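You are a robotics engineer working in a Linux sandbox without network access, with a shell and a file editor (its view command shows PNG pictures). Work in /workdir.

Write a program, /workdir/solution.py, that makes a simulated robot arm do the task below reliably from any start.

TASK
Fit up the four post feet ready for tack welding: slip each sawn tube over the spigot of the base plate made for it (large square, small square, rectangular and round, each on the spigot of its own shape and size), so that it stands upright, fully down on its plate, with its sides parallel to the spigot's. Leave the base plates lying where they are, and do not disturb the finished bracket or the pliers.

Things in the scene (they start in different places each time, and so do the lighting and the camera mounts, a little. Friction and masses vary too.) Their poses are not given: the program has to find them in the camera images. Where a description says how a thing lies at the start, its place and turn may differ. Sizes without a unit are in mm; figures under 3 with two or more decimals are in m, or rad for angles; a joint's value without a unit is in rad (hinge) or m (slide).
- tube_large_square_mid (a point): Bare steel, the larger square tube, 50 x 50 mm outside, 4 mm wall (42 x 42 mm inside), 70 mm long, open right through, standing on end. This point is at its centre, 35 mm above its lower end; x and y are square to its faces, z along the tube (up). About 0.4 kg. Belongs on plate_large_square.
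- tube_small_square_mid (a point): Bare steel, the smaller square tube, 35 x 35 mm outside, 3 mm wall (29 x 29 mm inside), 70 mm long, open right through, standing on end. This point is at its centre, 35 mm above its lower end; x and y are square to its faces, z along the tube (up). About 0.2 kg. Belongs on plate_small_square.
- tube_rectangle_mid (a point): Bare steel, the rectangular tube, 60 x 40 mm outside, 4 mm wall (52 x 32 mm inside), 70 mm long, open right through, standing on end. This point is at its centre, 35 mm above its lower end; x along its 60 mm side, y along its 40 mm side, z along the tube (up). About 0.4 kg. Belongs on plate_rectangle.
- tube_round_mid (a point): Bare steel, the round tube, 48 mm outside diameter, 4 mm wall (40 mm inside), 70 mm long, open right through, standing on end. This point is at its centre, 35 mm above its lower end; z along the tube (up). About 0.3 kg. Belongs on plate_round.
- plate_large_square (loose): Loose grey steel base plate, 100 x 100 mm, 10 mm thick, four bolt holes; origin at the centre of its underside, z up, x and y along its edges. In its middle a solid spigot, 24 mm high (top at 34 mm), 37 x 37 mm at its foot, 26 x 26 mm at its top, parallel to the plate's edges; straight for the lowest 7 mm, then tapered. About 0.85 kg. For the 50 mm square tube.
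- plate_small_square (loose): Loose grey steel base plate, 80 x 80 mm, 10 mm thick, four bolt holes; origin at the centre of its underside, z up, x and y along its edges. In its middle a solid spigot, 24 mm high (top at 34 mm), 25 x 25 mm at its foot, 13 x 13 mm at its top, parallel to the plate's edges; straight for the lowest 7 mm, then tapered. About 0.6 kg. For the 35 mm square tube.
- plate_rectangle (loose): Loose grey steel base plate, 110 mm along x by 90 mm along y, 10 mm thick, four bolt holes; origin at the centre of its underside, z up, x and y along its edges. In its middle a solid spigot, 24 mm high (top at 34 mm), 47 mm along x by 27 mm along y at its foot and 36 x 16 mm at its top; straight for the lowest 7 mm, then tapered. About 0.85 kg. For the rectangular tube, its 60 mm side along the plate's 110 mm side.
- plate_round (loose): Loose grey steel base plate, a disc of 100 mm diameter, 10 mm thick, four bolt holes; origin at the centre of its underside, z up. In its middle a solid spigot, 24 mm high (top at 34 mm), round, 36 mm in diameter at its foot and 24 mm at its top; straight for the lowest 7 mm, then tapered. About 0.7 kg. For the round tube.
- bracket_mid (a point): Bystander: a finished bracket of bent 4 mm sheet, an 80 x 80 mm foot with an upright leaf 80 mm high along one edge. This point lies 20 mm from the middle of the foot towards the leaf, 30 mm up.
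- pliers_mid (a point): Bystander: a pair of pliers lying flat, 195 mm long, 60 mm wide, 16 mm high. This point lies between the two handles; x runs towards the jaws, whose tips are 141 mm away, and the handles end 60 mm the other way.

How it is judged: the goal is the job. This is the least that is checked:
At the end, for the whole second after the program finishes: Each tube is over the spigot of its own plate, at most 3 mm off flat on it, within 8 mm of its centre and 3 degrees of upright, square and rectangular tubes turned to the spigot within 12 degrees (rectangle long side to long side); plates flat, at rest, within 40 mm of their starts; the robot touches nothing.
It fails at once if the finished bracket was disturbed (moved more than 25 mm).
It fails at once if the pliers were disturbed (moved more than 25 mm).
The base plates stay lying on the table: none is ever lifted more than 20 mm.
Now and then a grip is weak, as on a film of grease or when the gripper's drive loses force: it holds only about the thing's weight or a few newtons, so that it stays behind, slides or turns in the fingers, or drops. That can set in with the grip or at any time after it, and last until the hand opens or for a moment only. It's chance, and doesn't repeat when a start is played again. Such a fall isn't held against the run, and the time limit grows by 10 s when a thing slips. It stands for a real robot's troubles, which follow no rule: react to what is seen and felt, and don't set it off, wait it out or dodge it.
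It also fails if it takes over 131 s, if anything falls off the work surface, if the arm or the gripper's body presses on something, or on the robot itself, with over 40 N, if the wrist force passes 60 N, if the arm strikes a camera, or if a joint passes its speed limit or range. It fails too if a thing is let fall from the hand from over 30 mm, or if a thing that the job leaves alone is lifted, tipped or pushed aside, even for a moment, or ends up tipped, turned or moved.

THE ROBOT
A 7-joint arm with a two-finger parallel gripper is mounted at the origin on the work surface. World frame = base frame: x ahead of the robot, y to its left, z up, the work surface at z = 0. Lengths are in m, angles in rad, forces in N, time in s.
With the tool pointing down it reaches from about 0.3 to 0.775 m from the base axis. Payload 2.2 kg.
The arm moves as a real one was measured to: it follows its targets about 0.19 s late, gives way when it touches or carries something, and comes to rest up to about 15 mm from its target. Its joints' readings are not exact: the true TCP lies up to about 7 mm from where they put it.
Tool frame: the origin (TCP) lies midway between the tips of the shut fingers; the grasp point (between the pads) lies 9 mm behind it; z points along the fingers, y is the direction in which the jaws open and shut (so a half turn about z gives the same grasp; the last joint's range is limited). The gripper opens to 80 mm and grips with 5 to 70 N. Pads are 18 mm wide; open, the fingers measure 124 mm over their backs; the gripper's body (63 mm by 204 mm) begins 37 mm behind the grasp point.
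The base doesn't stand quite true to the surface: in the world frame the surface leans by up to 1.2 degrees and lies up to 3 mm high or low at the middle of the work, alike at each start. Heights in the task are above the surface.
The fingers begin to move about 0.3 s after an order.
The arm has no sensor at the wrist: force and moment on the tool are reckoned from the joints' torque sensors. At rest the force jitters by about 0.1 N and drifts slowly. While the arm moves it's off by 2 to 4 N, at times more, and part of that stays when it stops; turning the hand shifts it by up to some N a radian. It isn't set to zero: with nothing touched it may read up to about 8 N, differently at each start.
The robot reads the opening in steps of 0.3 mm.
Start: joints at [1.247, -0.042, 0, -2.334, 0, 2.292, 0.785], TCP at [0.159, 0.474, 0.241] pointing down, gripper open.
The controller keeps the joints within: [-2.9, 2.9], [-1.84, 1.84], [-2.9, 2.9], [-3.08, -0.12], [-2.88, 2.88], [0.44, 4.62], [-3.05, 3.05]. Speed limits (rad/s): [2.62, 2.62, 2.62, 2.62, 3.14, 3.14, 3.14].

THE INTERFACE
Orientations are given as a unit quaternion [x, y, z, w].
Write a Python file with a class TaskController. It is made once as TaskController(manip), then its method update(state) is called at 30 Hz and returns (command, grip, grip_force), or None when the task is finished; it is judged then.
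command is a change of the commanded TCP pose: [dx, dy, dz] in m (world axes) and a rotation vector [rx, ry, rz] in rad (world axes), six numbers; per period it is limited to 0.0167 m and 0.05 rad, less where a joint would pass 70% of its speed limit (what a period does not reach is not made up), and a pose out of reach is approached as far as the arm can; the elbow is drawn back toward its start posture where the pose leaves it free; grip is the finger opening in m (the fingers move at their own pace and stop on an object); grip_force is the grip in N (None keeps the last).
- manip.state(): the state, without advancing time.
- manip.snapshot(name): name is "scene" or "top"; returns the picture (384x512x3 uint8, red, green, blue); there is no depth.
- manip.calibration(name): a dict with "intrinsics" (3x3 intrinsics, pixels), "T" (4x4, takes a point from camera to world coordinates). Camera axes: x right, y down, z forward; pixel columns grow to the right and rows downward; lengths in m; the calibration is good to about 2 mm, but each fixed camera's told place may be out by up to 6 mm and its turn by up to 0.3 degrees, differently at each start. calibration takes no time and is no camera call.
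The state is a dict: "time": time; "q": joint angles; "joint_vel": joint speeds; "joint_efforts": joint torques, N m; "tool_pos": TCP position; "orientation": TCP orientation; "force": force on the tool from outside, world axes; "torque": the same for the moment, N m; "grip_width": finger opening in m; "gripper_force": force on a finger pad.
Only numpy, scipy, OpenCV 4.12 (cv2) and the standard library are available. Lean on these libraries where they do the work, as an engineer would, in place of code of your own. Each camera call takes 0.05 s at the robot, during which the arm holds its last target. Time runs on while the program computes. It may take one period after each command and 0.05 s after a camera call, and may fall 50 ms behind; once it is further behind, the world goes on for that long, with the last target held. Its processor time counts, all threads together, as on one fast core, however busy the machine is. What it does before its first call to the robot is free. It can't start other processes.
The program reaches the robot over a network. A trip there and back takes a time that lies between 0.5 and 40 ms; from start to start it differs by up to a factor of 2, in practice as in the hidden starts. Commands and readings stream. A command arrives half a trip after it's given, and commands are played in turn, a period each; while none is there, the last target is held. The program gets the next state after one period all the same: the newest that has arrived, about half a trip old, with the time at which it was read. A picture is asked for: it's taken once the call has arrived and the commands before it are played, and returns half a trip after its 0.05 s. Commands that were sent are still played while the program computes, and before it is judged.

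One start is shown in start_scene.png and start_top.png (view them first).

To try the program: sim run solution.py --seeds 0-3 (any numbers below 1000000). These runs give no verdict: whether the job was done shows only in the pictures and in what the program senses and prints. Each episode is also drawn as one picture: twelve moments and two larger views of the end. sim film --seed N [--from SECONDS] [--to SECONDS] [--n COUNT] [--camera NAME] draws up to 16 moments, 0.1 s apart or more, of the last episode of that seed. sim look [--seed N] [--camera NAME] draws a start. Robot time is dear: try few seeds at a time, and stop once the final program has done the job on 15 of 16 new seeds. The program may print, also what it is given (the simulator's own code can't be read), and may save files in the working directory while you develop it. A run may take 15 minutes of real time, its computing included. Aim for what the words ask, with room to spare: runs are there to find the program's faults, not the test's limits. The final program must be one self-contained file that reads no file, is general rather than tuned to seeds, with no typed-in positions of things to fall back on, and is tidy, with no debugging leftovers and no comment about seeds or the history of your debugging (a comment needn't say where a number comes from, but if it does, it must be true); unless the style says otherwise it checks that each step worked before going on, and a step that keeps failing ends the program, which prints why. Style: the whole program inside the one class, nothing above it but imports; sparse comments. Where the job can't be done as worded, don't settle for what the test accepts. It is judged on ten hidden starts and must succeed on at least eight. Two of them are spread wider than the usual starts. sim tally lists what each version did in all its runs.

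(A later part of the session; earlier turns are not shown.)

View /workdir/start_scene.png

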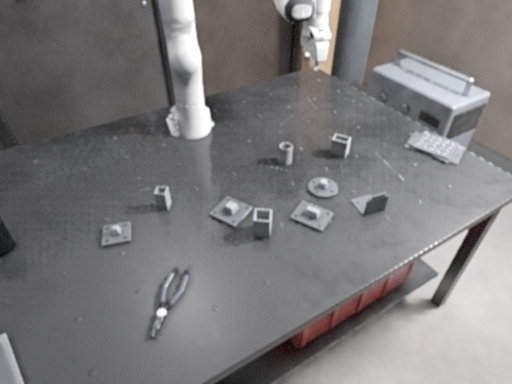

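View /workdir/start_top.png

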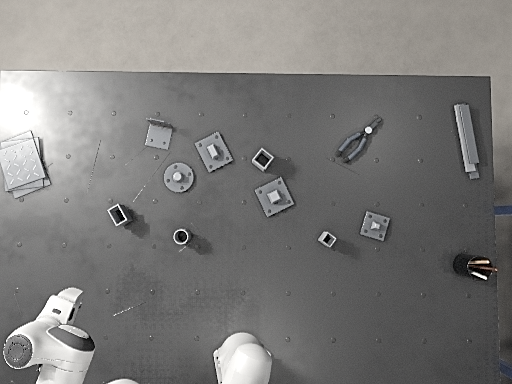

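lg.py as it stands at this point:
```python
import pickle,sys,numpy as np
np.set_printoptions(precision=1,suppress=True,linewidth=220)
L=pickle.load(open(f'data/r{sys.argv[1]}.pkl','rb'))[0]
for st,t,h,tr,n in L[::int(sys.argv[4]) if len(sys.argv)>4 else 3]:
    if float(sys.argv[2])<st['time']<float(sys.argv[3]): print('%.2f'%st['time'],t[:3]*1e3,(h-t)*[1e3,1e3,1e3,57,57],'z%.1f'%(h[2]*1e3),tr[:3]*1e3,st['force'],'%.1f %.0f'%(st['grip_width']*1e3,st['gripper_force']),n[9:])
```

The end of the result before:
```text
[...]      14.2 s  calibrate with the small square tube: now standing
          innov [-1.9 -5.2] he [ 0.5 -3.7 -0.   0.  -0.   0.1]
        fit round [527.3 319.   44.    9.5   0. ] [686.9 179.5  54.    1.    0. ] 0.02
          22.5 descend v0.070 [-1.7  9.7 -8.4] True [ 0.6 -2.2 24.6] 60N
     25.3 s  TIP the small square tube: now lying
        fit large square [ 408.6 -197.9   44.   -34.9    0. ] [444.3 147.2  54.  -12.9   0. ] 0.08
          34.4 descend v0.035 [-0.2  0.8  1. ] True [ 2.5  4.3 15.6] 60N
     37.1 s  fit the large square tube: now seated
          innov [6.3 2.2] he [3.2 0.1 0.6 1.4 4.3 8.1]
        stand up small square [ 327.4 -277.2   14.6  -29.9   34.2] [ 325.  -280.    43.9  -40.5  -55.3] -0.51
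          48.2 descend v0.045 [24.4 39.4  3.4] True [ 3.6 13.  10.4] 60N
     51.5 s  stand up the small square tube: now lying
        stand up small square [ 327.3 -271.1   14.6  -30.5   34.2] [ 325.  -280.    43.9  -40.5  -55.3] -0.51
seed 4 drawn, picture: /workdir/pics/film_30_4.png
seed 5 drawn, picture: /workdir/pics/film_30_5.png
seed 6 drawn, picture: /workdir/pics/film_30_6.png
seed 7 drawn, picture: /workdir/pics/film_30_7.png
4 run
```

```bash
cd /workdir; python3 lg.py 91628 90 97 5; echo; python3 lg.py 91628 10 14 4; sim film --seed 7 --from 40 --to 52.3 --n 12; python3 - <<'E'
import pickle,numpy as np
np.set_printoptions(precision=2,suppress=True,linewidth=220)
L=pickle.load(open('/workdir/data/r91628.pkl','rb'))[0]
for st,t,h,tr,n in L[::10]:
    if 76<st['time']<93: print('%.1f'%st['time'],st['q'],np.abs(st['joint_vel']).max().round(1),(h-t)*100,tr*100,n[9:])
E
```

```text
90.10 [302.3  -1.6 278.6] [352.5 -92.2  36.8   0.  -22.8] z315.4 [-25.4  54.   13.8] [-0.8  2.2 -0.8] 79.9 0 hotograph/move/follow
90.27 [300.   0. 280.] [362.7 -78.8  71.5   2.5 -18.7] z351.5 [-25.6  54.2  13.7] [0.6 3.6 0.8] 79.9 0 hotograph/wait
90.92 [307.5  -4.9 275.5] [358.  -71.   84.5   4.  -17.5] z360.0 [-27.3  55.9  12.1] [-1.7  4.5 -1.3] 79.9 0 pick/move/follow
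91.08 [333.6 -21.9 259.5] [336.2 -55.5  97.8   5.7 -16.8] z357.3 [-29.6  58.2  10.4] [-4.7  4.1  0.6] 79.9 0 pick/move/follow
91.25 [378.3 -51.1 232.3] [311.7 -36.3 107.8   8.1 -14.8] z340.1 [-30.5  59.1  10.2] [-2.   4.7  1.2] 79.9 0 pick/move/follow
91.42 [431.8 -86.  199.7] [274.2 -19.8 113.3   9.7 -13.8] z313.1 [-30.9  59.5  10.1] [-1.4  4.5  1.9] 79.9 0 pick/move/follow
91.58 [ 485.3 -120.9  167.1] [232.2 -13.2 106.9  10.2 -13. ] z274.1 [-31.1  59.7  10.1] [-1.8  4.3  0.6] 79.9 0 pick/move/follow
91.75 [ 535.5 -153.6  136.5] [189.2  -9.   96.3  10.  -12. ] z232.8 [-31.3  59.9  10. ] [-1.7  4.   0.5] 79.9 0 pick/move/follow
91.92 [ 567.9 -174.8  116.8] [161.7 -12.5  76.5   8.8 -11. ] z193.2 [-31.6  60.2  10. ] [-1.6  4.6 -0.2] 79.9 0 pick/move/follow
92.08 [ 579.1 -182.   110. ] [152.9 -22.3  52.5   6.9 -10.3] z162.5 [-32.   60.6   9.9] [-1.3  3.8 -0.3] 79.9 0 pick/settle
92.25 [ 579.1 -182.   110. ] [156.4 -29.8  37.5   5.6  -9.2] z147.5 [-33.4  62.    9.4] [-1.3  4.1 -0.6] 79.9 0 pick/settle
92.42 [ 579.1 -182.   110. ] [162.2 -31.2  34.1   5.1  -7.7] z144.1 [-35.9  64.5   6.9] [-2.9  2.9  0.2] 79.9 0 pick/settle
92.58 [ 579.1 -182.   110. ] [164.1 -31.   32.2   4.6  -6.7] z142.2 [-38.4  67.    4.4] [-3.5  3.1  1.3] 79.9 0 pick/settle
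92.75 [ 579.1 -182.   110. ] [162.4 -29.3  31.1   4.1  -6.3] z141.1 [-40.9  69.5   1.9] [-2.6  3.4  1.5] 79.9 0 pick/settle
92.92 [ 579.1 -182.   110. ] [159.6 -27.1  29.3   3.5  -5.9] z139.3 [-43.4  72.   -0.6] [-1.9  3.6  1.1] 79.9 0 pick/settle
93.08 [ 579.1 -182.   110. ] [156.7 -24.6  26.7   2.9  -5.5] z136.7 [-45.9  74.5  -3.1] [-2.7  3.1  0.2] 79.9 0 pick/settle
93.25 [ 579.1 -182.   110. ] [154.  -22.   23.9   2.4  -5.1] z133.9 [-48.4  77.   -5.6] [-2.9  2.9 -0.3] 79.9 0 pick/settle
93.42 [ 579.1 -182.   110. ] [151.4 -19.4  21.3   1.8  -4.6] z131.3 [-50.9  79.5  -8.1] [-2.7  3.3 -0.3] 79.9 0 pick/settle
93.58 [ 579.1 -182.   109.5] [148.9 -16.7  19.3   1.3  -4.1] z128.7 [-53.4  82.  -10.1] [-2.2  3.3 -1.1] 79.9 0 pick/descend/follow
93.75 [ 579.1 -182.   100.1] [146.3 -14.   26.    0.8  -3.5] z126.2 [-55.9  84.5 -10.1] [-2.6  3.   0.2] 79.9 0 pick/descend/follow
93.92 [ 579.1 -182.    88.5] [143.7 -11.3  32.3   0.3  -3. ] z120.8 [-58.4  87.  -10.1] [-1.4  4.   1.5] 79.9 0 pick/descend/follow
94.08 [ 579.1 -182.    76.8] [140.7  -8.7  32.6   0.   -2.4] z109.4 [-60.9  89.5 -10.1] [-1.   4.4  1.6] 79.9 0 pick/descend/follow
94.25 [ 579.1 -182.    65.1] [137.7  -6.   31.   -0.1  -2. ] z96.2 [-63.4  92.  -10.1] [-1.8  5.8  2.7] 79.9 0 pick/descend/follow
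94.42 [ 579.1 -182.    53.5] [135.   -3.4  30.5  -0.1  -1.5] z84.0 [-65.9  94.2 -10.1] [-1.   4.3  1.1] 79.9 0 pick/descend/follow
94.58 [ 579.1 -182.    41.8] [132.2  -0.8  31.    0.   -0.9] z72.8 [-68.4  95.1 -10.1] [-0.4  4.9  2.2] 79.9 0 pick/descend/follow
94.75 [ 579.1 -182.    30.7] [129.    1.1  31.5   0.1  -0.4] z62.2 [-70.9  94.9 -10.1] [-0.5  4.5  0.1] 79.9 0 pick/descend/follow
94.92 [ 579.1 -182.    28.3] [125.    2.1  24.3   0.1  -0.1] z52.6 [-73.4  94.  -10.1] [ 0.   3.6 -1.2] 79.9 0 pick/descend/wait
95.08 [ 579.1 -182.    28.3] [122.1   2.8  18.2   0.1  -0. ] z46.5 [-75.9  92.8 -10.1] [ 0.   3.4 -0.4] 79.9 0 pick/descend/wait
95.25 [ 579.1 -182.    28.3] [121.1   2.4  16.    0.    0.1] z44.4 [-78.4  91.4 -10.1] [-0.1  2.8 -0.2] 79.9 0 pick/wait
95.42 [ 579.1 -182.    28.3] [119.4   0.6  15.3  -0.2   0.1] z43.6 [-80.9  90.7 -10.1] [ 0.2  3.  -0.4] 79.9 0 pick/wait
95.58 [ 579.1 -182.    28.3] [117.1  -1.2  15.4  -0.4   0.1] z43.8 [-83.4  91.  -10.1] [ 0.   2.9 -0.6] 74.4 0 pick/wait
95.75 [ 579.1 -182.    28.3] [114.7  -1.5  15.6  -0.4   0. ] z43.9 [-85.9  91.8 -10.1] [-1.2  2.6 -0.4] 58.7 0 pick/wait
95.92 [ 579.1 -182.    28.3] [112.4  -0.5  15.6  -0.5  -0. ] z43.9 [-88.4  92.3 -10.1] [-0.8  2.4 -0.3] 41.8 0 pick/wait
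96.08 [ 579.1 -182.    28.3] [110.    0.5  15.5  -0.4  -0. ] z43.9 [-90.9  92.2 -10.1] [-0.7  2.7 -0.5] 25.0 0 pick/wait
96.25 [ 579.1 -182.    28.3] [107.6   1.   15.5  -0.5  -0.1] z43.9 [-93.4  91.8 -10.1] [-0.3  3.4 -0.5] 8.6 0 pick/wait
96.42 [ 579.1 -182.    28.3] [105.1   0.7  15.5  -0.4  -0.1] z43.9 [-95.9  91.3 -10.1] [ 0.3  3.2 -0.5] 0.3 0 pick/wait
96.58 [ 579.1 -182.    28.3] [102.6   0.3  15.5  -0.2  -0.1] z43.9 [-98.4  91.1 -10.1] [-0.1  3.6 -0.6] 0.3 0 pick/wait
96.75 [ 579.1 -182.    28.3] [100.1   0.   15.5  -0.1  -0. ] z43.9 [-100.9   91.1  -10.1] [ 0.4  3.4 -0.6] 0.3 0 pick/wait
96.92 [ 579.1 -182.    28.3] [97.7  0.1 15.5  0.  -0. ] z43.8 [-103.4   91.1  -10.1] [ 0.1  2.9 -0.6] 0.3 0 release/open_to/wait

10.02 [546.1 318.1  67.2] [  2.8   1.4 -14.1   3.1   0.7] z53.1 [-0.4 -0.2  3.5] [-3.   1.2 -4.1] 34.6 60 carry/follow
10.15 [546.3 318.3  67.2] [ 4.1  2.1 -6.8  8.2  0.9] z60.4 [-2.1 -1.1  5.4] [-3.7  1.1 -2.5] 34.6 60 carry/follow
10.28 [546.6 318.6  67.2] [ 3.2  1.6 -4.5 13.8  0.8] z62.7 [-3.7 -2.   7.3] [-4.2  1.4 -2.6] 34.6 60 carry/follow
10.42 [547.  318.9  67.2] [ 2.1 -0.5 -4.2 16.9  0.4] z63.0 [-4.9 -2.4  9. ] [-4.2  1.7 -2.4] 34.6 60 carry/follow
10.55 [547.4 319.3  67.2] [ 1.2 -2.7 -3.4 17.9  0.1] z63.8 [-5.8 -1.8 10.5] [-3.1  3.6 -2.6] 34.6 60 carry/follow
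10.68 [547.7 319.6  67.2] [-0.1 -2.6 -1.9 18.2 -0. ] z65.3 [-6.2 -0.9 11.6] [-2.7  3.9 -3.1] 34.6 60 carry/follow
10.82 [548.1 319.9  67.2] [-1.5 -1.3 -0.2 18.3 -0. ] z67.0 [-6.1 -0.4 11.9] [-2.5  3.3 -3.1] 34.6 60 carry/follow
10.95 [548.4 320.2  67.2] [-2.5 -0.4  0.9 18.4  0. ] z68.1 [-5.5 -0.4 11.7] [-1.3  5.  -3.3] 34.6 60 carry/follow
11.08 [548.8 320.5  67.2] [-2.9 -0.5  1.8 18.3  0. ] z69.0 [-4.6 -0.4 11.1] [-0.7  4.  -2.9] 34.6 60 carry/follow
11.22 [549.1 320.8  67.2] [-2.9 -1.2  2.8 15.9 -0. ] z70.0 [-3.7 -0.3 10.1] [-2.3  4.1 -2.3] 34.6 60 carry/follow
11.35 [549.2 320.9  67.2] [-2.8 -1.7  3.6 10.7 -0. ] z70.8 [-2.7  0.2  8.8] [-1.5  4.8 -2.5] 34.6 60 carry/follow
11.48 [549.2 320.9  67.2] [-2.7 -1.5  4.1  4.7 -0.1] z71.3 [-1.7  0.8  7.2] [-0.9  5.8 -3.1] 34.6 60 set_down/wait
11.62 [549.2 320.9  67.2] [-2.8 -1.4  4.   1.8 -0. ] z71.2 [-0.6  1.4  5.6] [-0.3  5.5 -3.5] 34.6 60 set_down/wait
11.75 [549.2 320.9  65.2] [-3.  -1.6  5.4  0.8 -0. ] z70.6 [0.6 2.  5.2] [ 1.   5.3 -3.2] 34.6 34 set_down/descend/follow
11.88 [549.2 320.9  59.4] [-3.4 -1.9  9.8  0.1 -0. ] z69.2 [1.9 2.7 5.2] [ 1.   5.4 -2.5] 34.6 60 set_down/descend/follow
12.02 [549.2 320.9  53.4] [-4.6 -1.9 12.7 -0.3 -0.2] z66.1 [3.5 3.5 5.2] [ 1.5  5.2 -2. ] 34.6 60 set_down/descend/follow
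12.15 [549.2 320.9  47.4] [-5.3 -1.4 13.8 -0.5 -0.5] z61.1 [5.5 4.1 5.2] [ 1.4  5.6 -1.9] 34.6 60 set_down/descend/follow
12.28 [549.2 320.9  41.4] [-4.6 -1.  14.  -0.6 -0.7] z55.3 [7.5 4.6 5.2] [ 1.5  5.2 -2.1] 34.6 60 set_down/descend/follow
12.42 [549.2 320.9  35.4] [-2.3 -0.6 14.2 -0.4 -0.6] z49.5 [8.8 4.9 5.2] [-2.6  4.5 11.9] 34.6 60 set_down/descend/follow
12.55 [549.2 320.9  31.4] [ 1.1  0.8 18.1 -0.3 -0.3] z49.5 [8.9 4.9 5.2] [-0.8  5.4  4.3] 34.6 60 set_down/descend/follow
12.68 [549.2 320.9  37.2] [ 2.6  1.5 12.1 -0.1 -0.1] z49.3 [8.9 4.9 5.2] [-1.5  5.   6.7] 34.6 60 set_down/descend/follow
12.82 [549.2 320.9  45.4] [ 3.2  1.7  4.1 -0.1 -0. ] z49.5 [8.9 4.9 5.2] [-1.3  5.   3.7] 34.6 60 wait
12.95 [549.2 320.9  45.4] [ 3.5  1.8  4.2 -0.1  0. ] z49.6 [8.9 4.9 5.2] [-1.3  5.2  0.6] 34.6 60 wait
13.08 [549.2 320.9  45.4] [ 3.7  1.9  4.2 -0.1  0.1] z49.6 [8.9 4.9 5.2] [-1.3  5.3  0.8] 34.6 60 release/open_to/wait
13.22 [549.2 320.9  45.4] [ 3.9  1.9  4.2 -0.1  0.1] z49.6 [8.9 4.9 5.2] [-1.3  5.4  1.2] 34.6 60 release/open_to/wait
13.35 [549.2 320.9  45.4] [ 4.   2.   4.2 -0.1  0.1] z49.6 [8.9 4.9 5.2] [-0.6  5.7  0.3] 35.3 0 release/open_to/wait
13.48 [549.2 320.9  45.4] [ 4.   1.9  3.9 -0.1  0.1] z49.3 [8.9 4.9 5.2] [-0.6  5.8  0.1] 46.3 0 release/open_to/wait
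13.62 [549.2 320.9  45.4] [ 3.9  1.8  3.7 -0.1  0.1] z49.1 [8.9 4.9 5.2] [-0.5  5.8  0.3] 59.3 0 release/open_to/wait
13.75 [549.2 320.9  45.4] [ 3.8  1.7  3.5 -0.1  0. ] z48.9 [8.9 4.9 5.2] [-0.2  6.   0.1] 72.7 0 release/open_to/wait
13.88 [549.2 320.9  54.3] [ 3.8  1.7 -5.5 -0.1  0. ] z48.8 [7.4 4.2 3.8] [-0.2  6.2  0.3] 79.6 0 release/rise/move/follow
picture: /workdir/pics/part_0_7.png
76.2 [ 0.07 -0.65 -0.09 -2.78  0.05  2.09  0.81] 0.9 [ 1.99  0.68  0.03 -5.38 -2.86] [ -8.5    9.34   4.31   4.46  15.18 -14.53] hotograph/wait
76.6 [ 0.06 -0.77 -0.1  -2.85  0.03  2.06  0.76] 0.2 [-3.09  2.05  2.03 -4.15 -6.37] [ -8.26   9.11   4.03   2.8   14.87 -13.56] pick/move/follow
76.9 [ 0.04 -0.64 -0.17 -2.87  0.    2.36  0.6 ] 1.5 [ -7.29   5.25   5.74  -8.57 -13.06] [ -8.19   9.07   4.     2.49  14.96 -13.58] pick/move/follow
77.3 [ 0.24 -0.26 -0.5  -2.78  0.37  2.79  0.  ] 2.2 [ -9.48   5.95   6.06  -9.91 -16.22] [ -8.17   9.06   4.     2.43  15.   -13.6 ] pick/move/follow
77.6 [ 0.39  0.04 -0.63 -2.57  1.05  2.79 -0.68] 1.5 [ -7.8    4.91   4.86  -8.14 -13.93] [ -8.14   9.03   3.99   2.31  14.87 -13.54] pick/settle
77.9 [ 0.3   0.17 -0.56 -2.47  1.19  2.75 -0.84] 0.3 [ -5.6    3.14   3.12  -4.93 -12.95] [ -7.76   8.65   3.66   1.09  13.37 -12.14] pick/settle
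78.3 [ 0.21  0.18 -0.47 -2.46  1.23  2.75 -0.91] 0.3 [ -5.16   2.87   2.94  -2.54 -10.96] [ -7.26   8.15   3.16   0.17  11.37 -10.14] pick/settle
78.6 [ 0.12  0.2  -0.4  -2.43  1.27  2.75 -0.98] 0.2 [-4.71  2.36  2.47 -0.51 -9.4 ] [-6.76  7.65  2.66 -0.07  9.37 -8.97] pick/settle
78.9 [ 0.05  0.22 -0.33 -2.41  1.31  2.75 -1.05] 0.2 [-4.21  1.88  1.96  0.29 -7.65] [-6.26  7.15  2.16  0.13  7.37 -9.14] pick/settle
79.3 [-0.02  0.24 -0.27 -2.39  1.36  2.75 -1.11] 0.2 [-3.7   1.42  2.67  0.25 -5.61] [-5.76  6.65  2.01  0.1   5.37 -9.52] pick/descend/follow
79.6 [-0.09  0.3  -0.21 -2.36  1.47  2.75 -1.22] 0.4 [-3.3   1.04  3.31  0.19 -3.29] [-5.26  6.15  2.01 -0.36  3.37 -9.74] pick/descend/follow
79.9 [-0.14  0.37 -0.16 -2.31  1.59  2.75 -1.35] 0.4 [-2.78  0.58  3.23  0.25 -1.58] [ -4.76   5.65   2.01  -0.82   1.39 -10.  ] pick/descend/follow
80.3 [-0.19  0.44 -0.13 -2.26  1.68  2.75 -1.46] 0.3 [-2.27  0.07  3.26  0.04 -0.21] [ -4.26   5.36   2.01  -0.83   0.6  -10.15] pick/descend/follow
80.6 [-0.21  0.51 -0.1  -2.21  1.75  2.75 -1.53] 0.2 [-1.75 -0.11  3.28 -0.    0.04] [ -3.76   5.43   2.01  -0.48   0.72 -10.14] pick/descend/follow
80.9 [-0.23  0.58 -0.08 -2.17  1.79  2.75 -1.57] 0.1 [-1.22  0.    1.77  0.16 -0.12] [ -3.26   5.48   2.01  -0.33   0.76 -10.2 ] pick/descend/wait
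81.3 [-0.24  0.59 -0.07 -2.15  1.79  2.75 -1.57] 0.0 [-0.7  -0.05  1.44  0.08  0.45] [ -2.76   5.52   2.01  -0.61   0.7  -10.32] pick/wait
81.6 [-0.25  0.6  -0.06 -2.13  1.79  2.76 -1.57] 0.0 [-0.18  0.01  1.52  0.08  0.73] [ -2.38   5.53   2.01  -1.     1.33 -10.4 ] pick/wait
81.9 [-0.26  0.61 -0.04 -2.12  1.79  2.77 -1.57] 0.0 [ 0.19 -0.05  1.53 -0.17  0.66] [ -2.45   5.57   2.01  -0.67   2.15 -10.35] pick/wait
82.3 [-0.27  0.61 -0.03 -2.12  1.77  2.78 -1.56] 0.1 [ 0.2  -0.06 -0.57  0.14  0.34] [ -2.64   5.62   1.68  -0.25   2.92 -10.25] carry/rise/move/follow
82.6 [-0.27  0.59 -0.02 -2.13  1.67  2.79 -1.46] 0.3 [ 0.38 -0.15 -3.64  0.34 -1.88] [ -2.92   5.73   1.65  -0.05   2.02 -10.65] carry/rise/move/follow
82.9 [-0.28  0.48 -0.01 -2.19  1.59  2.8  -1.37] 0.4 [ 0.42 -0.11 -3.56 -0.16 -0.36] [ -3.39   5.86   1.7   -0.02   0.71 -10.68] carry/rise/move/follow
83.3 [-0.29  0.36 -0.01 -2.26  1.46  2.8  -1.24] 0.5 [-0.06 -0.09 -3.37 -0.12 -0.06] [ -3.53   5.96   1.75   0.08   0.76 -10.53] carry/rise/move/follow
83.6 [-0.29  0.27 -0.01 -2.3   1.31  2.8  -1.08] 0.3 [-0.15 -0.05 -0.82  1.61  4.72] [ -3.43   6.05   1.81   0.76   0.62 -10.24] carry/follow
83.9 [-0.27  0.24 -0.03 -2.32  0.94  2.8  -0.68] 2.1 [-0.7   0.01 -0.1  12.41 25.6 ] [ -3.34   6.05   1.93   1.01   0.38 -10.07] carry/follow
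84.3 [-0.1   0.25 -0.21 -2.25  0.34  2.57  0.02] 1.7 [-1.58  1.27  0.3  16.47 35.33] [ -3.31   6.03   1.93   0.9    0.46 -10.12] carry/follow
84.6 [-0.07  0.38 -0.26 -1.94  0.16  2.06  0.38] 1.6 [-2.07  1.48  1.28 12.62 37.06] [ -3.28   6.01   1.9    0.78   0.58 -10.15] carry/follow
84.9 [-0.13  0.67 -0.25 -1.5   0.16  1.51  0.57] 1.7 [-2.26  1.04  1.32  6.14 30.45] [ -3.25   5.98   1.87   0.67   0.69 -10.11] carry/follow
85.3 [-0.24  0.97 -0.18 -1.07  0.2   1.14  0.69] 0.9 [-1.44  0.27  1.51 -5.53  9.71] [-3.13  5.88  1.94  0.19  1.18 -9.84] set_down/move/follow
85.6 [-0.28  1.07 -0.14 -0.94  0.2   1.11  0.72] 0.4 [-0.28  0.25  2.84 -6.68  8.7 ] [-2.7   5.81  1.99 -1.81  3.18 -7.84] set_down/wait
85.9 [-0.28  1.18 -0.11 -0.83  0.16  1.09  0.74] 0.4 [ 0.07  0.37  0.16 -4.45  6.97] [-2.58  5.4   1.87 -3.81  5.18 -5.84] set_down/descend/follow
86.3 [-0.29  1.23 -0.09 -0.73  0.12  1.04  0.74] 0.2 [ 0.35 -0.22  1.53 -2.63  6.7 ] [-2.85  5.36  1.87 -5.81  7.18 -3.84] set_down/descend/follow
86.6 [-0.29  1.28 -0.07 -0.7   0.09  1.04  0.75] 0.1 [-0.01 -0.2   1.19 -1.06  5.08] [-3.02  5.62  1.87 -7.81  9.18 -2.11] set_down/descend/follow
86.9 [-0.29  1.34 -0.06 -0.6   0.06  0.99  0.76] 0.5 [-0.11 -0.05  2.04  0.01  3.23] [-2.92  5.74  1.87 -9.8  11.18 -1.58] set_down/descend/follow
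87.3 [-0.29  1.39 -0.06 -0.52  0.05  0.95  0.77] 0.0 [-0.05  0.01  0.99  0.24  2.83] [-2.91  5.74  1.87 -9.96 11.38 -1.58] set_down/descend/follow
87.6 [-0.29  1.37 -0.05 -0.55  0.04  0.96  0.78] 0.1 [-0.17  0.03  0.45  0.23  2.4 ] [-2.91  5.74  1.87 -9.96 11.38 -1.58] release/open_to/wait
87.9 [-0.29  1.36 -0.05 -0.57  0.04  0.97  0.78] 0.0 [-0.26  0.07  0.46  0.36  2.09] [-2.91  5.74  1.87 -9.96 11.38 -1.58] release/open_to/wait
88.3 [-0.29  1.35 -0.04 -0.57  0.03  0.97  0.78] 0.0 [-0.12  0.06  0.88  0.45  2.6 ] [-2.91  5.74  1.87 -9.96 11.38 -1.58] release/open_to/wait
88.6 [-0.29  1.35 -0.04 -0.56  0.03  0.95  0.78] 0.3 [-0.19  0.14 -1.68  0.5   1.99] [-2.79  5.66  1.51 -9.69 13.18 -2.03] release/rise/move/follow
88.9 [-0.29  1.35 -0.04 -0.49  0.03  0.86  0.79] 0.2 [-0.15  0.2  -1.94  0.31  0.78] [-2.6   5.47  1.46 -9.49 14.22 -2.43] release/rise/move/follow
89.3 [-0.3   1.36 -0.04 -0.39  0.03  0.77  0.79] 0.9 [  3.78  -2.63  -1.08  -4.63 -14.94] [-2.49  5.36  1.39 -9.18 14.57 -2.57] hotograph/move/follow
89.6 [-0.26  1.41 -0.04 -0.17  0.02  0.74  0.76] 0.4 [ 16.24  -8.21  -3.9  -10.73 -38.31] [-2.52  5.38  1.38 -9.24 14.46 -2.53] hotograph/move/follow
89.9 [-0.16  1.29 -0.04 -0.11 -0.01  0.85  0.67] 0.5 [ 31.27 -10.07  -0.31  -4.79 -44.53] [-2.53  5.39  1.38 -9.28 14.42 -2.54] hotograph/move/follow
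90.3 [-0.09  1.15 -0.04 -0.11 -0.02  0.92  0.62] 0.2 [ 36.27  -7.88   7.15   4.35 -32.87] [-2.56  5.42  1.37 -9.33 14.31 -2.61] hotograph/wait
91.1 [-0.09  1.14 -0.04 -0.12 -0.02  0.95  0.61] 0.3 [ 33.62  -5.55   9.78   9.94 -29.48] [-2.96  5.82  1.04 -9.23 12.71 -4.08] pick/move/follow
91.4 [-0.12  1.08 -0.04 -0.37 -0.02  1.19  0.63] 0.8 [ 27.42  -1.98  11.33  16.94 -24.17] [-3.09  5.95  1.01 -9.13 12.18 -4.34] pick/move/follow
91.8 [-0.18  1.1  -0.05 -0.53 -0.02  1.41  0.68] 0.6 [ 18.92  -0.9    9.63  17.6  -21.13] [-3.13  5.99  1.   -9.08 12.   -4.42] pick/move/follow
92.1 [-0.23  1.2  -0.05 -0.53 -0.02  1.54  0.74] 0.3 [ 15.29  -2.23   5.25  12.12 -17.98] [-3.2   6.06  0.99 -9.11 11.72 -4.54] pick/settle
92.4 [-0.24  1.22 -0.05 -0.56 -0.01  1.63  0.76] 0.4 [ 16.22  -3.12   3.41   9.03 -13.45] [-3.59  6.45  0.69 -8.79 10.17 -5.9 ] pick/settle
92.8 [-0.24  1.12 -0.05 -0.74 -0.01  1.74  0.78] 0.5 [ 16.24  -2.93   3.11   7.15 -10.99] [-4.09  6.95  0.19 -7.72  8.17 -7.9 ] pick/settle
```

View /workdir/pics/part_0_7.png

```bash
cd /workdir; python3 - <<'E'
import pickle,numpy as np
np.set_printoptions(precision=2,suppress=True,linewidth=220)
for f,a,b in(('45682',36,60),('50498',26,43),('78433',26,41)):
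  L=pickle.load(open(f'/workdir/data/r{f}.pkl','rb'))[0];print(f)
  for st,t,h,tr,n in L[::15]:
    if a<st['time']<b: print('%.1f'%st['time'],st['q'],np.abs(st['joint_vel']).max().round(1),np.round((h-t)*100,1),np.round(tr*100,1),n[9:])
E
python3 lg.py 50498 75 79 4; python3 lg.py 45682 8 12 4
```

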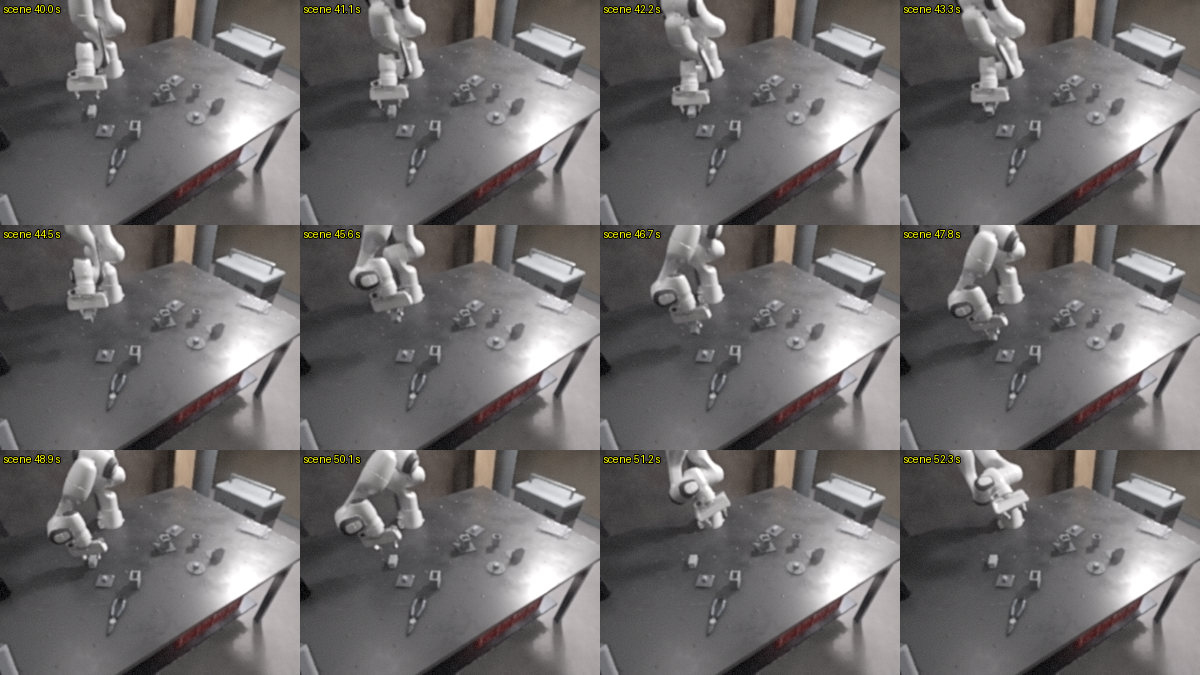

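```text
45682
36.4 [ 0.24  0.07  0.05 -2.53 -0.02  2.57  1.29] 0.6 [ 4.7  4.3 -5.1 -6.3 -0.8] [-0.7 -0.2  0.4  0.8  0.6  0.5] hotograph/move/follow
36.9 [ 0.16 -0.54 -0.08 -2.76 -0.04  2.17  0.96] 1.3 [ 3.6  2.4 -2.4 -5.7 -3.8] [-0.8 -0.2  0.4  0.9  0.2  0.6] hotograph/move/follow
37.6 [ 0.11 -0.79 -0.11 -2.86 -0.09  2.07  0.87] 0.4 [-1.2  4.3  2.9  7.5 -9.3] [-0.5 -0.4  0.2 -0.7 -0.1  1.3] pick/move/follow
38.1 [-0.21 -0.62 -0.32 -3.06 -0.32  2.76  0.81] 2.1 [ -1.3   8.3   6.2  16.1 -15.5] [-0.5 -0.4  0.2 -0.6 -0.1  1.3] pick/move/follow
38.6 [-0.18  0.04 -0.7  -2.96 -0.56  3.56  0.95] 0.9 [-1.4  2.6  2.2  5.3 -5.4] [-0.4 -0.4  0.1 -0.9 -0.3  1.2] pick/settle
39.1 [-0.17  0.17 -0.7  -2.91 -0.57  3.66  1.  ] 0.1 [-0.7  1.2  0.8  3.8 -3.3] [ 0.3 -1.2 -0.6 -2.1 -3.2 -1.7] pick/settle
39.6 [-0.21  0.24 -0.65 -2.88 -0.54  3.73  1.03] 0.2 [ 0.1  0.7  0.1  1.4 -0.9] [ 0.6 -1.9 -1.2 -2.  -6.  -4.6] pick/settle
40.1 [-0.29  0.27 -0.58 -2.87 -0.53  3.75  1.04] 0.1 [ 0.  -0.   0.5 -0.8  0.1] [ 0.5 -2.3 -1.  -2.  -6.4 -4.8] pick/descend/follow
40.6 [-0.36  0.36 -0.49 -2.85 -0.48  3.82  1.01] 0.3 [ 0.   0.1  1.9 -0.9  0.1] [ 0.4 -2.3 -1.  -3.1 -5.2 -3. ] pick/descend/follow
41.1 [-0.46  0.5  -0.37 -2.8  -0.4   3.91  0.95] 0.3 [ 0.  -0.1  1.8  0.3 -0.3] [ 0.4 -2.4 -1.  -3.4 -5.5 -2.8] pick/descend/follow
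41.6 [-0.57  0.63 -0.24 -2.75 -0.32  3.99  0.87] 0.2 [-0.  -0.   0.4  0.2 -0.2] [ 0.4 -2.3 -1.  -3.3 -5.9 -3.2] pick/descend/wait
50498
26.8 [ 0.19 -0.79 -0.17 -2.85 -0.13  2.06  0.91] 0.6 [ -2.6  -2.6   3.1 -12.5 -10.1] [-0.5 -0.2  0.1 -1.5 -0.6 -1.2] pick/move/follow
27.2 [ 0.37 -0.5  -0.18 -3.02 -0.14  2.84  0.77] 2.1 [ -4.5  -5.4   6.5 -25.4 -15.9] [-0.4 -0.2  0.1 -1.6 -0.5 -1.2] pick/move/follow
27.8 [ 1.16 -0.18 -0.9  -2.97 -0.05  3.26  0.53] 1.0 [ -3.8  -3.7   3.8 -17.9 -15.8] [-0.3 -0.1  0.  -1.1 -1.  -0.9] pick/settle
28.2 [ 1.53 -0.17 -1.29 -2.95 -0.06  3.32  0.5 ] 0.9 [ -2.9  -3.4   3.2 -16.3 -12.6] [ 0.5  0.7 -0.7  1.9 -4.   2.1] pick/settle
28.8 [ 1.93 -0.19 -1.68 -2.93 -0.06  3.41  0.45] 0.6 [ -2.1  -2.6   2.5 -12.5  -8.9] [ 1.2  1.4 -1.5  4.9 -7.   5.1] pick/settle
29.2 [ 2.15 -0.26 -1.89 -2.91 -0.    3.48  0.34] 0.4 [-1.4 -1.9  2.9 -8.9 -4.6] [  2.    2.2  -1.9   7.7 -10.    8.1] pick/descend/follow
29.8 [ 2.37 -0.43 -2.09 -2.87  0.18  3.61  0.09] 0.5 [-0.6 -1.2  4.  -5.5 -0.6] [  2.7   2.9  -1.9   7.8 -13.   11.1] pick/descend/follow
30.2 [ 2.49 -0.63 -2.19 -2.8   0.28  3.72 -0.12] 0.4 [ 0.  -0.4  4.  -2.1  0.7] [  3.1   3.7  -1.9   6.  -13.7  14.1] pick/descend/follow
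30.8 [ 2.55 -0.79 -2.25 -2.73  0.32  3.8  -0.27] 0.3 [0.1 0.1 3.7 0.3 0.3] [  2.9   3.7  -1.9   5.2 -13.4  15. ] pick/descend/follow
31.2 [ 2.55 -0.88 -2.27 -2.7   0.35  3.85 -0.35] 0.1 [ 0.1  0.   1.8 -0.  -0.3] [  2.9   3.5  -1.9   4.9 -13.4  14.7] pick/wait
31.8 [ 2.54 -0.9  -2.25 -2.7   0.37  3.86 -0.38] 0.1 [-0.   0.1  1.7  0.2 -0.3] [  2.8   3.5  -1.9   6.  -13.4  14.6] pick/wait
32.2 [ 2.52 -0.92 -2.24 -2.7   0.38  3.86 -0.4 ] 0.0 [-0.   0.1  1.7  0.2  0.2] [  2.8   3.4  -1.9   5.9 -13.3  14.2] pick/open_to/wait
32.8 [ 2.51 -0.92 -2.23 -2.69  0.39  3.87 -0.42] 0.0 [ 0.  -0.1  1.7 -0.3 -0. ] [  2.8   3.5  -1.9   5.8 -13.3  14.5] pick/wait
33.2 [ 2.51 -0.93 -2.23 -2.69  0.4   3.87 -0.42] 0.0 [ 0.  -0.   0.4 -0.1 -0. ] [  2.8   3.5  -2.2   5.9 -13.3  14.7] carry/rise/move/follow
33.8 [ 2.45 -0.87 -2.12 -2.72  0.48  3.83 -0.44] 0.4 [ 0.4  0.5 -2.6 -1.4  1.7] [  2.6   3.3  -2.3   4.9 -13.4  16.4] carry/rise/move/follow
34.2 [ 2.25 -0.6  -1.86 -2.8   0.58  3.62 -0.38] 0.8 [ 0.2  0.1 -1.8  1.6  1.4] [  2.    2.9  -2.4   2.5 -12.   15.4] carry/rise/move/follow
34.8 [ 1.84 -0.32 -1.4  -2.85  0.66  3.36 -0.25] 1.0 [-0.9  0.3  1.4  5.7 15.6] [  2.2   3.   -2.6   1.8 -11.5  13.9] carry/follow
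35.2 [ 1.03 -0.1  -0.6  -2.83  0.4   3.13  0.13] 1.8 [-1.2  3.   1.7 20.6 62.5] [  2.3   3.   -2.7   1.8 -11.4  13.9] carry/follow
35.8 [ 0.62 -0.04 -0.3  -2.54 -0.04  2.4   0.65] 1.6 [-1.9  3.   2.  22.6 73.1] [  2.3   3.   -2.7   1.6 -11.2  13.8] carry/follow
36.2 [ 0.54  0.23 -0.26 -2.2  -0.01  1.92  0.7 ] 0.3 [-0.4  1.6  4.1 14.6 48.6] [  2.5   2.8  -2.9   0.9 -10.5  13.2] set_down/move/follow
36.8 [ 0.49  0.38 -0.22 -2.16  0.    1.97  0.72] 0.2 [-0.5  1.   1.4 12.3 41.7] [ 3.2  2.  -3.  -2.1 -7.5 10.2] set_down/wait
37.2 [ 0.45  0.42 -0.19 -2.13  0.    1.97  0.74] 0.1 [ 0.4  0.5  2.3  8.5 40.9] [ 2.9  1.3 -3.  -5.1 -4.5  7.2] set_down/descend/follow
37.8 [ 0.42  0.48 -0.17 -2.11  0.    1.97  0.78] 0.1 [-0.2  0.   2.3  5.2 36.7] [ 2.9  1.  -3.  -8.1 -1.5  4.2] set_down/descend/follow
38.2 [ 0.39  0.52 -0.15 -2.07 -0.    1.95  0.81] 0.0 [ 0.4  0.1  1.1  2.6 35. ] [ 3.   1.  -3.  -9.  -0.3  3. ] set_down/descend/follow
38.8 [ 0.38  0.52 -0.13 -2.06 -0.    1.93  0.82] 0.0 [ 0.4  0.3  0.5  1.8 34.3] [ 3.   1.  -3.  -9.  -0.3  3. ] release/open_to/wait
39.2 [ 0.36  0.51 -0.11 -2.05 -0.01  1.92  0.82] 0.0 [ 0.6  0.3  0.9  1.7 34.3] [ 2.9  0.9 -3.1 -9.1  0.1  2.6] release/rise/move/follow
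39.8 [ 0.34  0.47 -0.11 -2.05 -0.01  1.84  0.83] 0.3 [ 0.2  0.  -2.3 -0.  31.5] [ 2.3  0.6 -3.4 -9.   3.1 -0.2] release/rise/move/follow
40.2 [ 0.32  0.37 -0.1  -2.06 -0.01  1.76  0.84] 0.3 [ 2.5  1.6 -1.7  2.3 12.6] [ 2.2  0.7 -3.6 -8.5  5.5 -0.4] hotograph/move/follow
40.8 [ 0.25 -0.16 -0.1  -2.55 -0.1   2.1   0.92] 1.5 [  4.8   2.6  -5.4   6.2 -10. ] [ 2.1  0.7 -3.6 -8.4  5.7 -0.4] hotograph/move/follow
41.5 [ 0.14 -1.01 -0.1  -3.01 -0.21  2.24  0.96] 0.1 [-0.8  0.   1.5  0.1 26.7] [ 2.1  0.7 -3.6 -8.   6.1 -0.6] pick/move/follow
42.0 [ 0.17 -0.82 -0.1  -2.99 -0.21  2.44  0.97] 1.2 [ -8.3  -5.8   5.  -10.8  30.1] [ 2.5  0.6 -3.9 -6.3  7.9 -1.4] pick/move/follow
42.5 [ 0.32 -0.1  -0.05 -2.54 -0.11  2.72  0.9 ] 1.6 [ -8.7  -6.3   9.2 -13.8  31. ] [ 2.6  0.7 -4.  -6.4  8.1 -1.3] pick/move/follow
78433
26.3 [-0.07 -0.76  0.06 -2.84  0.04  2.05  0.74] 0.5 [-3.   3.5  3.   4.  -7.9] [-0.6  0.4  0.1  1.5 -0.1 -0.9] pick/move/follow
26.8 [-0.19 -0.4  -0.11 -2.88  0.02  2.68  0.59] 1.6 [-5.2  7.5  6.4  4.1 -8.4] [-0.5  0.3  0.1  1.3 -0.1 -0.8] pick/move/follow
27.3 [-0.19  0.12 -0.16 -2.63  0.72  3.01 -0.08] 0.4 [-1.5  1.4  0.7 -0.2 -4.2] [-0.4  0.2  0.   0.7 -0.6 -0.7] pick/settle
27.8 [-0.3   0.16 -0.04 -2.6   0.8   3.06 -0.16] 0.3 [-0.6  0.8  0.3  0.1 -1.2] [ 0.4 -0.6 -0.3 -2.2 -3.3 -0.6] pick/settle
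28.3 [-0.39  0.19  0.05 -2.58  0.83  3.1  -0.2 ] 0.1 [-0.   0.1  0.1 -0.4  0.4] [ 0.8 -1.1 -0.5 -2.6 -3.3 -0.7] pick/descend/follow
28.8 [-0.53  0.25  0.19 -2.57  0.84  3.15 -0.23] 0.5 [-0.   0.   1.8  0.6 -0.1] [ 0.7 -1.1 -0.5 -2.4 -2.8 -0.4] pick/descend/follow
29.3 [-0.75  0.39  0.41 -2.54  0.82  3.27 -0.26] 0.3 [-0.1 -0.1  1.7 -0.  -0.3] [ 0.8 -1.  -0.5 -1.8 -3.4 -0.6] pick/descend/follow
29.8 [-0.83  0.52  0.45 -2.52  0.64  3.37 -0.16] 0.3 [ 0.  -0.1  0.3  0.5 -0.3] [ 0.9 -0.7 -0.5 -1.2 -4.  -1.8] pick/descend/wait
30.3 [-0.84  0.54  0.44 -2.52  0.52  3.39 -0.05] 0.2 [ 0.6 -0.  -0.1 -0.4  0.9] [ 0.4 -0.9 -0.5 -1.9 -3.4 -1.8] pick/wait
30.8 [-0.82  0.54  0.39 -2.54  0.42  3.39  0.04] 0.2 [ 0.1 -0.3 -0.5 -0.3  0.2] [ 0.  -0.5 -0.5 -2.5 -2.7 -1.1] pick/wait
31.3 [-0.79  0.5   0.36 -2.56  0.35  3.38  0.12] 0.3 [ 0.   0.2 -4.1 -0.2  0.4] [-0.1 -0.4 -0.1 -2.1 -2.5 -0.8] carry/rise/move/follow
31.8 [-0.8   0.28  0.37 -2.61  0.31  3.2   0.19] 0.4 [ 0.2 -0.  -3.7  0.1  0.1] [-0.4 -0.5 -0.1 -1.6 -1.9 -0.9] carry/rise/move/follow
32.3 [-0.86  0.08  0.43 -2.64  0.33  3.03  0.2 ] 0.3 [-0.3 -0.2 -0.7  1.8  9.4] [-0.3 -0.3  0.1 -1.5 -2.4 -1.5] carry/follow
32.8 [-0.78  0.08  0.33 -2.44 -0.07  2.43  0.64] 1.7 [-1.5  1.   0.4  5.2 29.2] [-0.2 -0.4  0.2 -1.7 -2.8 -1.5] carry/follow
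33.3 [-0.65  0.41  0.24 -1.92 -0.11  1.63  0.8 ] 1.5 [-1.4  0.8  1.2  4.1 32.5] [-0.2 -0.4  0.2 -1.8 -2.7 -1.5] carry/follow
33.8 [-0.57  0.83  0.15 -1.42 -0.07  1.07  0.85] 0.5 [-1.1  0.   1.1 -0.   5.4] [-0.1 -0.4  0.2 -1.4 -2.2 -1.5] set_down/move/follow
34.3 [-0.53  0.98  0.11 -1.31 -0.06  1.05  0.85] 0.3 [-0.4  0.2  0.7 -0.3 -0.2] [ 0.7 -0.4  0.2  0.1 -0.1 -0.8] set_down/wait
34.8 [-0.51  1.03  0.09 -1.24 -0.05  1.05  0.84] 0.1 [ 0.4 -0.1  1.  -0.4  0.7] [ 0.5 -0.5  0.2  1.2 -0.6 -0.2] set_down/descend/follow
35.3 [-0.5   1.07  0.07 -1.24 -0.05  1.05  0.82] 0.1 [-0.2  0.1  1.3  0.1 -1.8] [ 0.5 -0.5  0.2  0.7 -1.9 -0.1] set_down/descend/follow
35.8 [-0.49  1.09  0.05 -1.22 -0.04  1.08  0.82] 0.0 [ 0.   0.   1.6 -0.  -0.3] [ 0.6 -0.6  0.2  0.2 -2.7 -0.1] set_down/descend/follow
36.3 [-0.48  1.09  0.04 -1.22 -0.03  1.08  0.82] 0.0 [ 0.1 -0.   0.4 -0.1 -0.1] [ 0.6 -0.6  0.2  0.2 -2.7 -0.1] release/open_to/wait
36.8 [-0.48  1.09  0.04 -1.22 -0.03  1.08  0.81] 0.0 [ 0.2 -0.   0.4 -0.   0.1] [ 0.6 -0.5  0.1  0.2 -2.7 -0.1] release/rise/move/follow
37.3 [-0.47  1.06  0.03 -1.22 -0.03  1.06  0.81] 0.2 [ 0.6 -0.3 -3.7 -0.   1.2] [ 0.2 -0.4 -0.1  0.4 -2.  -0.1] release/rise/move/follow
37.8 [-0.47  0.93  0.03 -1.3  -0.02  1.02  0.81] 0.4 [  1.5  -2.1  -1.7  -4.3 -11.5] [-0.5 -0.   0.   1.2 -0.6 -0.1] hotograph/move/follow
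38.3 [-0.38  0.45  0.06 -1.82 -0.02  1.48  0.79] 1.5 [  8.3  -6.2  -3.2 -12.7 -26.1] [-0.5 -0.   0.   1.1 -0.6 -0.1] hotograph/move/follow
38.8 [-0.22 -0.33  0.15 -2.5   0.06  1.9   0.74] 1.5 [  5.6  -2.   -0.4  -6.2 -24.1] [-0.5 -0.   0.   1.1 -0.6 -0.1] hotograph/move/follow
39.6 [-0.13 -0.78  0.15 -2.84  0.1   2.02  0.72] 0.3 [-2.7 -2.   2.6 -9.1 -2.6] [-0.2 -0.3 -0.3  1.7 -2.1  0.2] pick/move/follow
40.1 [ 0.04 -0.42  0.21 -2.81  0.11  2.42  0.6 ] 1.4 [ -5.8  -6.4   7.1 -25.3   3.6] [-0.  -0.2 -0.3  1.9 -2.2  0.2] pick/move/follow
40.6 [ 0.14  0.14  0.25 -2.53 -0.05  2.64  0.52] 0.4 [-1.1 -0.   0.2 -2.9 -0.8] [ 0.2 -0.1 -0.3  1.6 -2.3  0.6] pick/settle
75.13 [ 601.1 -128.9   90.2] [-1.1  3.1  2.8  0.3  4.5] z93.0 [ 29.2   5.8 -44.9] [ 0.6 -1.1 -2.4] 34.6 59 insert/settle
75.27 [ 601.1 -128.9   90.2] [0.3 2.4 2.5 0.5 4.4] z92.7 [ 29.3   4.7 -45.9] [ 0.3 -1.  -2.4] 34.6 59 insert/settle
75.40 [ 601.1 -128.9   90.2] [0.7 1.  1.1 0.7 4.3] z91.3 [ 29.    4.1 -46.6] [ 0.4 -0.  -2. ] 34.6 59 insert/settle
75.53 [ 601.1 -128.9   89.4] [ 0.4 -0.   0.6  0.7  4. ] z90.0 [ 28.8   4.  -46.7] [ 0.1  0.2 -1.7] 34.6 59 insert/descend/follow
75.67 [ 601.1 -128.9   85.3] [-0.  -0.5  3.8  0.8  3.8] z89.1 [ 28.7   4.1 -46.7] [-0.   0.7 -1.1] 34.6 59 insert/descend/follow
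75.80 [ 601.1 -128.9   80.6] [-0.5 -0.4  7.4  0.9  3.5] z87.9 [ 28.8   4.3 -46.7] [ 0.4  0.5 -1.7] 34.6 59 insert/descend/follow
75.93 [ 601.1 -128.9   75.9] [-1.3  0.   9.3  1.   3.2] z85.3 [ 29.2   4.4 -46.7] [ 1.2  0.8 -1.7] 34.6 59 insert/descend/follow
76.07 [ 601.1 -128.9   71.3] [-0.9  0.   9.9  1.   3.1] z81.1 [ 29.7   4.3 -46.7] [ 1.2  1.5 -1.7] 34.6 59 insert/descend/follow
76.20 [ 601.1 -128.9   66.6] [ 0.7 -0.6 10.5  1.1  3.4] z77.1 [ 29.7   4.4 -46.7] [0.6 1.4 2.7] 34.6 59 insert/descend/follow
76.33 [ 601.1 -128.9   61.9] [ 2.3 -1.6 12.9  1.1  3.6] z74.8 [ 29.    4.9 -46.7] [ 0.8  0.9 -0.9] 34.6 59 insert/descend/follow
76.47 [ 601.1 -128.9   57.3] [ 3.  -2.9 11.7  1.1  3.7] z69.0 [ 27.9   5.9 -46.7] [ 0.1 -0.6 -1. ] 34.6 59 insert/descend/follow
76.60 [ 601.1 -128.9   52.6] [ 2.7 -3.7 10.6  1.   3.6] z63.1 [ 27.9   5.9 -46.7] [ 1.7 -1.3  0.2] 34.6 59 insert/descend/follow
76.73 [ 601.1 -128.9   47.9] [ 2.  -2.9 10.3  0.9  3.4] z58.2 [ 27.9   5.9 -46.7] [ 1.2  0.1 -0.4] 34.6 59 insert/descend/follow
76.87 [ 601.1 -128.9   43.3] [ 1.7 -1.9 10.2  0.9  3.4] z53.5 [ 27.9   5.9 -46.7] [1.6 0.6 9.1] 34.6 59 insert/descend/follow
77.00 [ 601.1 -128.9   40.1] [ 2.1 -1.7 13.3  0.9  3.4] z53.5 [ 27.9   5.9 -46.7] [ 0.6 -0.5  5.6] 34.6 59 insert/descend/follow
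77.13 [ 601.1 -128.9   46. ] [ 2.1 -1.7  7.4  1.   3.4] z53.4 [ 27.9   5.9 -46.7] [ 0.4 -0.3  6.7] 34.6 59 insert/descend/follow
77.27 [ 601.1 -128.9   49.4] [ 2.2 -1.6  4.   1.   3.4] z53.4 [ 27.9   5.9 -46.7] [ 0.2 -0.7  6. ] 34.6 59 wait
77.40 [ 601.1 -128.9   49.4] [ 2.2 -1.7  4.1  1.   3.4] z53.5 [ 27.9   5.9 -46.7] [ 0.6 -0.7  4.8] 34.6 59 wait
77.53 [ 601.1 -128.9   49.4] [ 2.2 -1.6  4.   1.   3.4] z53.5 [ 27.9   5.9 -46.7] [ 0.4 -0.4  4.7] 34.6 59 release/open_to/wait
77.67 [ 601.1 -128.9   49.4] [ 2.2 -1.6  4.   1.   3.3] z53.5 [ 27.9   5.9 -46.7] [ 0.3 -0.3  4.7] 34.6 59 release/open_to/wait
77.80 [ 601.1 -128.9   49.4] [ 2.1 -1.6  3.9  1.   3.3] z53.3 [ 27.9   5.9 -46.7] [ 1.9  0.7 -0.3] 37.7 1 release/open_to/wait
77.93 [ 601.1 -128.9   49.4] [ 1.9 -0.8  3.1  1.1  3.2] z52.5 [ 27.9   5.9 -46.7] [2.1 0.2 0.4] 49.7 0 release/open_to/wait
78.07 [ 601.1 -128.9   49.4] [ 1.8 -0.5  2.9  1.2  3.1] z52.4 [ 27.9   5.9 -46.7] [ 2.5 -0.   0.6] 62.8 0 release/open_to/wait
78.20 [ 601.1 -128.9   50.3] [ 1.7 -0.9  1.9  1.1  3.1] z52.3 [ 27.7   6.  -47. ] [ 2.6 -0.3  0.6] 76.1 0 release/rise/move/follow
78.33 [ 601.1 -128.9   62.3] [  1.6  -1.2 -10.2   1.1   3.1] z52.2 [ 27.    6.4 -48.1] [ 2.9 -0.4  0.5] 79.9 0 release/rise/move/follow
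78.47 [ 601.1 -128.9   78.3] [  1.7  -1.2 -25.9   1.    3. ] z52.4 [ 26.4   6.9 -48.6] [ 2.8 -0.6 -0.4] 79.9 0 release/rise/move/follow
78.60 [ 601.1 -128.9   94.3] [  4.6  -1.1 -35.6   0.7   3.3] z58.8 [ 25.1   7.3 -48.5] [ 1.3  0.6 -0.9] 79.9 0 release/rise/move/follow
78.73 [ 601.1 -128.9  110.3] [  8.6  -0.8 -37.4   0.4   3.8] z72.9 [ 23.1   7.7 -48.3] [ 0.9  0.6 -0.1] 79.9 0 release/rise/move/follow
78.87 [ 601.1 -128.9  124.2] [  9.1   0.3 -33.6   0.2   3.7] z90.6 [ 21.1   7.8 -48.1] [1.  0.1 0.1] 79.9 0 release/rise/move/follow
8.05 [ 329.3 -275.2   67.2] [  0.2   1.7  -5.2 -18.7   0.1] z62.0 [-4.5  0.4  7.6] [ 2.2 -5.4 -2.9] 34.6 60 carry/follow
8.18 [ 328.6 -275.8   67.2] [ -0.2   1.1  -3.1 -19.    0.2] z64.1 [-4.   0.3  9.1] [ 0.3 -5.1 -3.7] 34.6 60 carry/follow
8.32 [ 327.9 -276.5   67.2] [  0.2   0.9  -0.9 -19.    0.3] z66.3 [-3.5  0.4  9.8] [-0.2 -5.8 -2.2] 34.6 60 carry/follow
8.45 [ 327.1 -277.2   67.2] [  1.    1.2   0.8 -19.1   0.3] z68.0 [-3.3  0.4  9.7] [ 1.2 -4.2 -2.9] 34.6 60 carry/follow
8.58 [ 326.4 -277.8   67.2] [  1.7   1.5   1.5 -19.    0.3] z68.7 [-3.4  0.3  9.2] [ 1.2 -4.3 -1.1] 34.6 45 carry/follow
8.72 [ 325.9 -278.3   67.2] [  1.7   1.7   1.4 -16.6   0.2] z68.6 [-3.6  0.1  8.6] [ 1.7 -2.9 -3. ] 34.6 45 carry/follow
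8.85 [ 325.6 -278.6   67.2] [  0.9   1.3   1.1 -11.4   0.2] z68.4 [-3.8 -0.2  8.1] [ 1.8 -1.5 -3.8] 34.6 45 carry/follow
8.98 [ 325.6 -278.6   67.2] [-0.2  0.6  0.9 -5.4  0.1] z68.1 [-3.7 -0.4  7.7] [ 1.8 -0.6 -2.3] 34.6 45 set_down/wait
9.12 [ 325.6 -278.6   67.2] [-0.8  0.1  0.8 -2.7  0.1] z68.0 [-3.5 -0.5  7.4] [ 1.2 -0.1 -2.6] 34.6 45 set_down/wait
9.25 [ 325.6 -278.6   65.2] [-0.7  0.3  2.8 -1.7  0. ] z68.0 [-3.1 -0.6  7.3] [ 1.  -0.2 -2.6] 34.6 45 set_down/descend/follow
9.38 [ 325.6 -278.6   59.4] [-0.7  0.5  8.6 -1.1 -0. ] z68.0 [-2.9 -0.7  7.3] [ 0.6 -1.  -2.9] 34.6 45 set_down/descend/follow
9.52 [ 325.6 -278.6   53.4] [-1.5  1.2 14.  -0.6 -0. ] z67.4 [-2.4 -1.1  7.3] [ 0.  -1.1 -1.6] 34.6 45 set_down/descend/follow
9.65 [ 325.6 -278.6   47.4] [-2.8  2.4 17.7 -0.2  0.1] z65.1 [-1.5 -1.8  7.3] [ 0.2 -0.9 -0.1] 34.6 45 set_down/descend/follow
9.78 [ 325.6 -278.6   41.4] [-3.5  3.3 19.2  0.1  0.1] z60.6 [-0.2 -3.1  7.3] [-0.4 -1.9 -0.7] 34.6 45 set_down/descend/follow
9.92 [ 325.6 -278.6   35.4] [-3.4  3.8 19.2  0.2  0.1] z54.6 [ 1.2 -4.5  7.3] [ 0.7 -2.2  0.4] 34.6 45 set_down/descend/follow
10.05 [ 325.6 -278.6   29.4] [-3.1  4.2 18.9  0.2  0.1] z48.2 [ 2.5 -6.2  7.3] [ 1.3 -1.3  0.7] 34.6 45 set_down/descend/follow
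10.18 [ 325.6 -278.6   23.4] [-2.   3.8 18.9  0.2  0.1] z42.3 [ 2.8 -6.6  7.3] [-0.9 -0.5  1.9] 34.6 45 set_down/descend/follow
10.32 [ 325.6 -278.6   17.4] [ 0.2  2.  22.   0.2  0.1] z39.4 [ 2.8 -6.6  7.3] [-0.9 -0.6  4.1] 34.6 45 set_down/descend/follow
10.45 [ 325.6 -278.6   13.4] [ 0.9  1.1 23.3  0.2  0.1] z36.7 [ 2.8 -6.6  7.3] [-0.9  0.3  4.5] 34.6 45 set_down/descend/follow
10.58 [ 325.6 -278.6   13.2] [ 0.8  0.6 19.   0.1  0.1] z32.2 [ 2.8 -6.6  7.3] [-0.2 -0.2  4.1] 34.6 45 set_down/descend/wait
10.72 [ 325.6 -278.6   13.2] [ 0.7  0.3 15.3  0.1  0.1] z28.5 [ 2.8 -6.6  7.3] [ 0.2 -1.1  4.5] 34.6 45 set_down/descend/wait
10.85 [ 325.6 -278.6   13.2] [ 0.9 -0.1 14.6  0.1  0.1] z27.8 [ 2.8 -6.6  7.3] [-0.2 -0.6  5. ] 34.6 45 wait
10.98 [ 325.6 -278.6   13.2] [ 0.9 -0.2 14.6  0.1  0.1] z27.8 [ 2.8 -6.6  7.3] [-0.2 -0.5  5.1] 34.6 45 wait
11.12 [ 325.6 -278.6   13.2] [ 0.9 -0.2 14.6  0.1  0.1] z27.8 [ 2.8 -6.6  7.3] [-0.1 -0.4  5. ] 34.6 45 release/open_to/wait
11.25 [ 325.6 -278.6   13.2] [ 0.9 -0.2 14.6  0.1  0.1] z27.8 [ 2.8 -6.6  7.3] [ 0.  -0.3  4.9] 34.6 45 release/open_to/wait
11.38 [ 325.6 -278.6   13.2] [ 1.1 -0.4 14.7  0.1  0.1] z27.9 [ 2.8 -6.6  7.3] [ 0.4 -1.   5. ] 37.4 0 release/open_to/wait
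11.52 [ 325.6 -278.6   13.2] [ 1.  -0.6 14.7  0.2  0.1] z27.9 [ 2.8 -6.6  7.3] [ 1.1 -1.   4.2] 49.7 0 release/open_to/wait
11.65 [ 325.6 -278.6   13.2] [ 1.  -0.6 14.7  0.2  0. ] z27.9 [ 2.8 -6.6  7.3] [ 1.  -1.3  4.3] 62.8 0 release/open_to/wait
11.78 [ 325.6 -278.6   14.1] [ 1.  -0.6 13.8  0.2  0. ] z27.9 [ 2.7 -6.5  6.8] [ 1.3 -1.3  4.2] 76.1 0 release/rise/move/follow
11.92 [ 325.6 -278.6   26.1] [ 1.  -0.6  1.8  0.2  0. ] z27.9 [ 2.3 -6.3  4.8] [ 1.2 -1.2  4.1] 79.9 0 release/rise/move/follow
```

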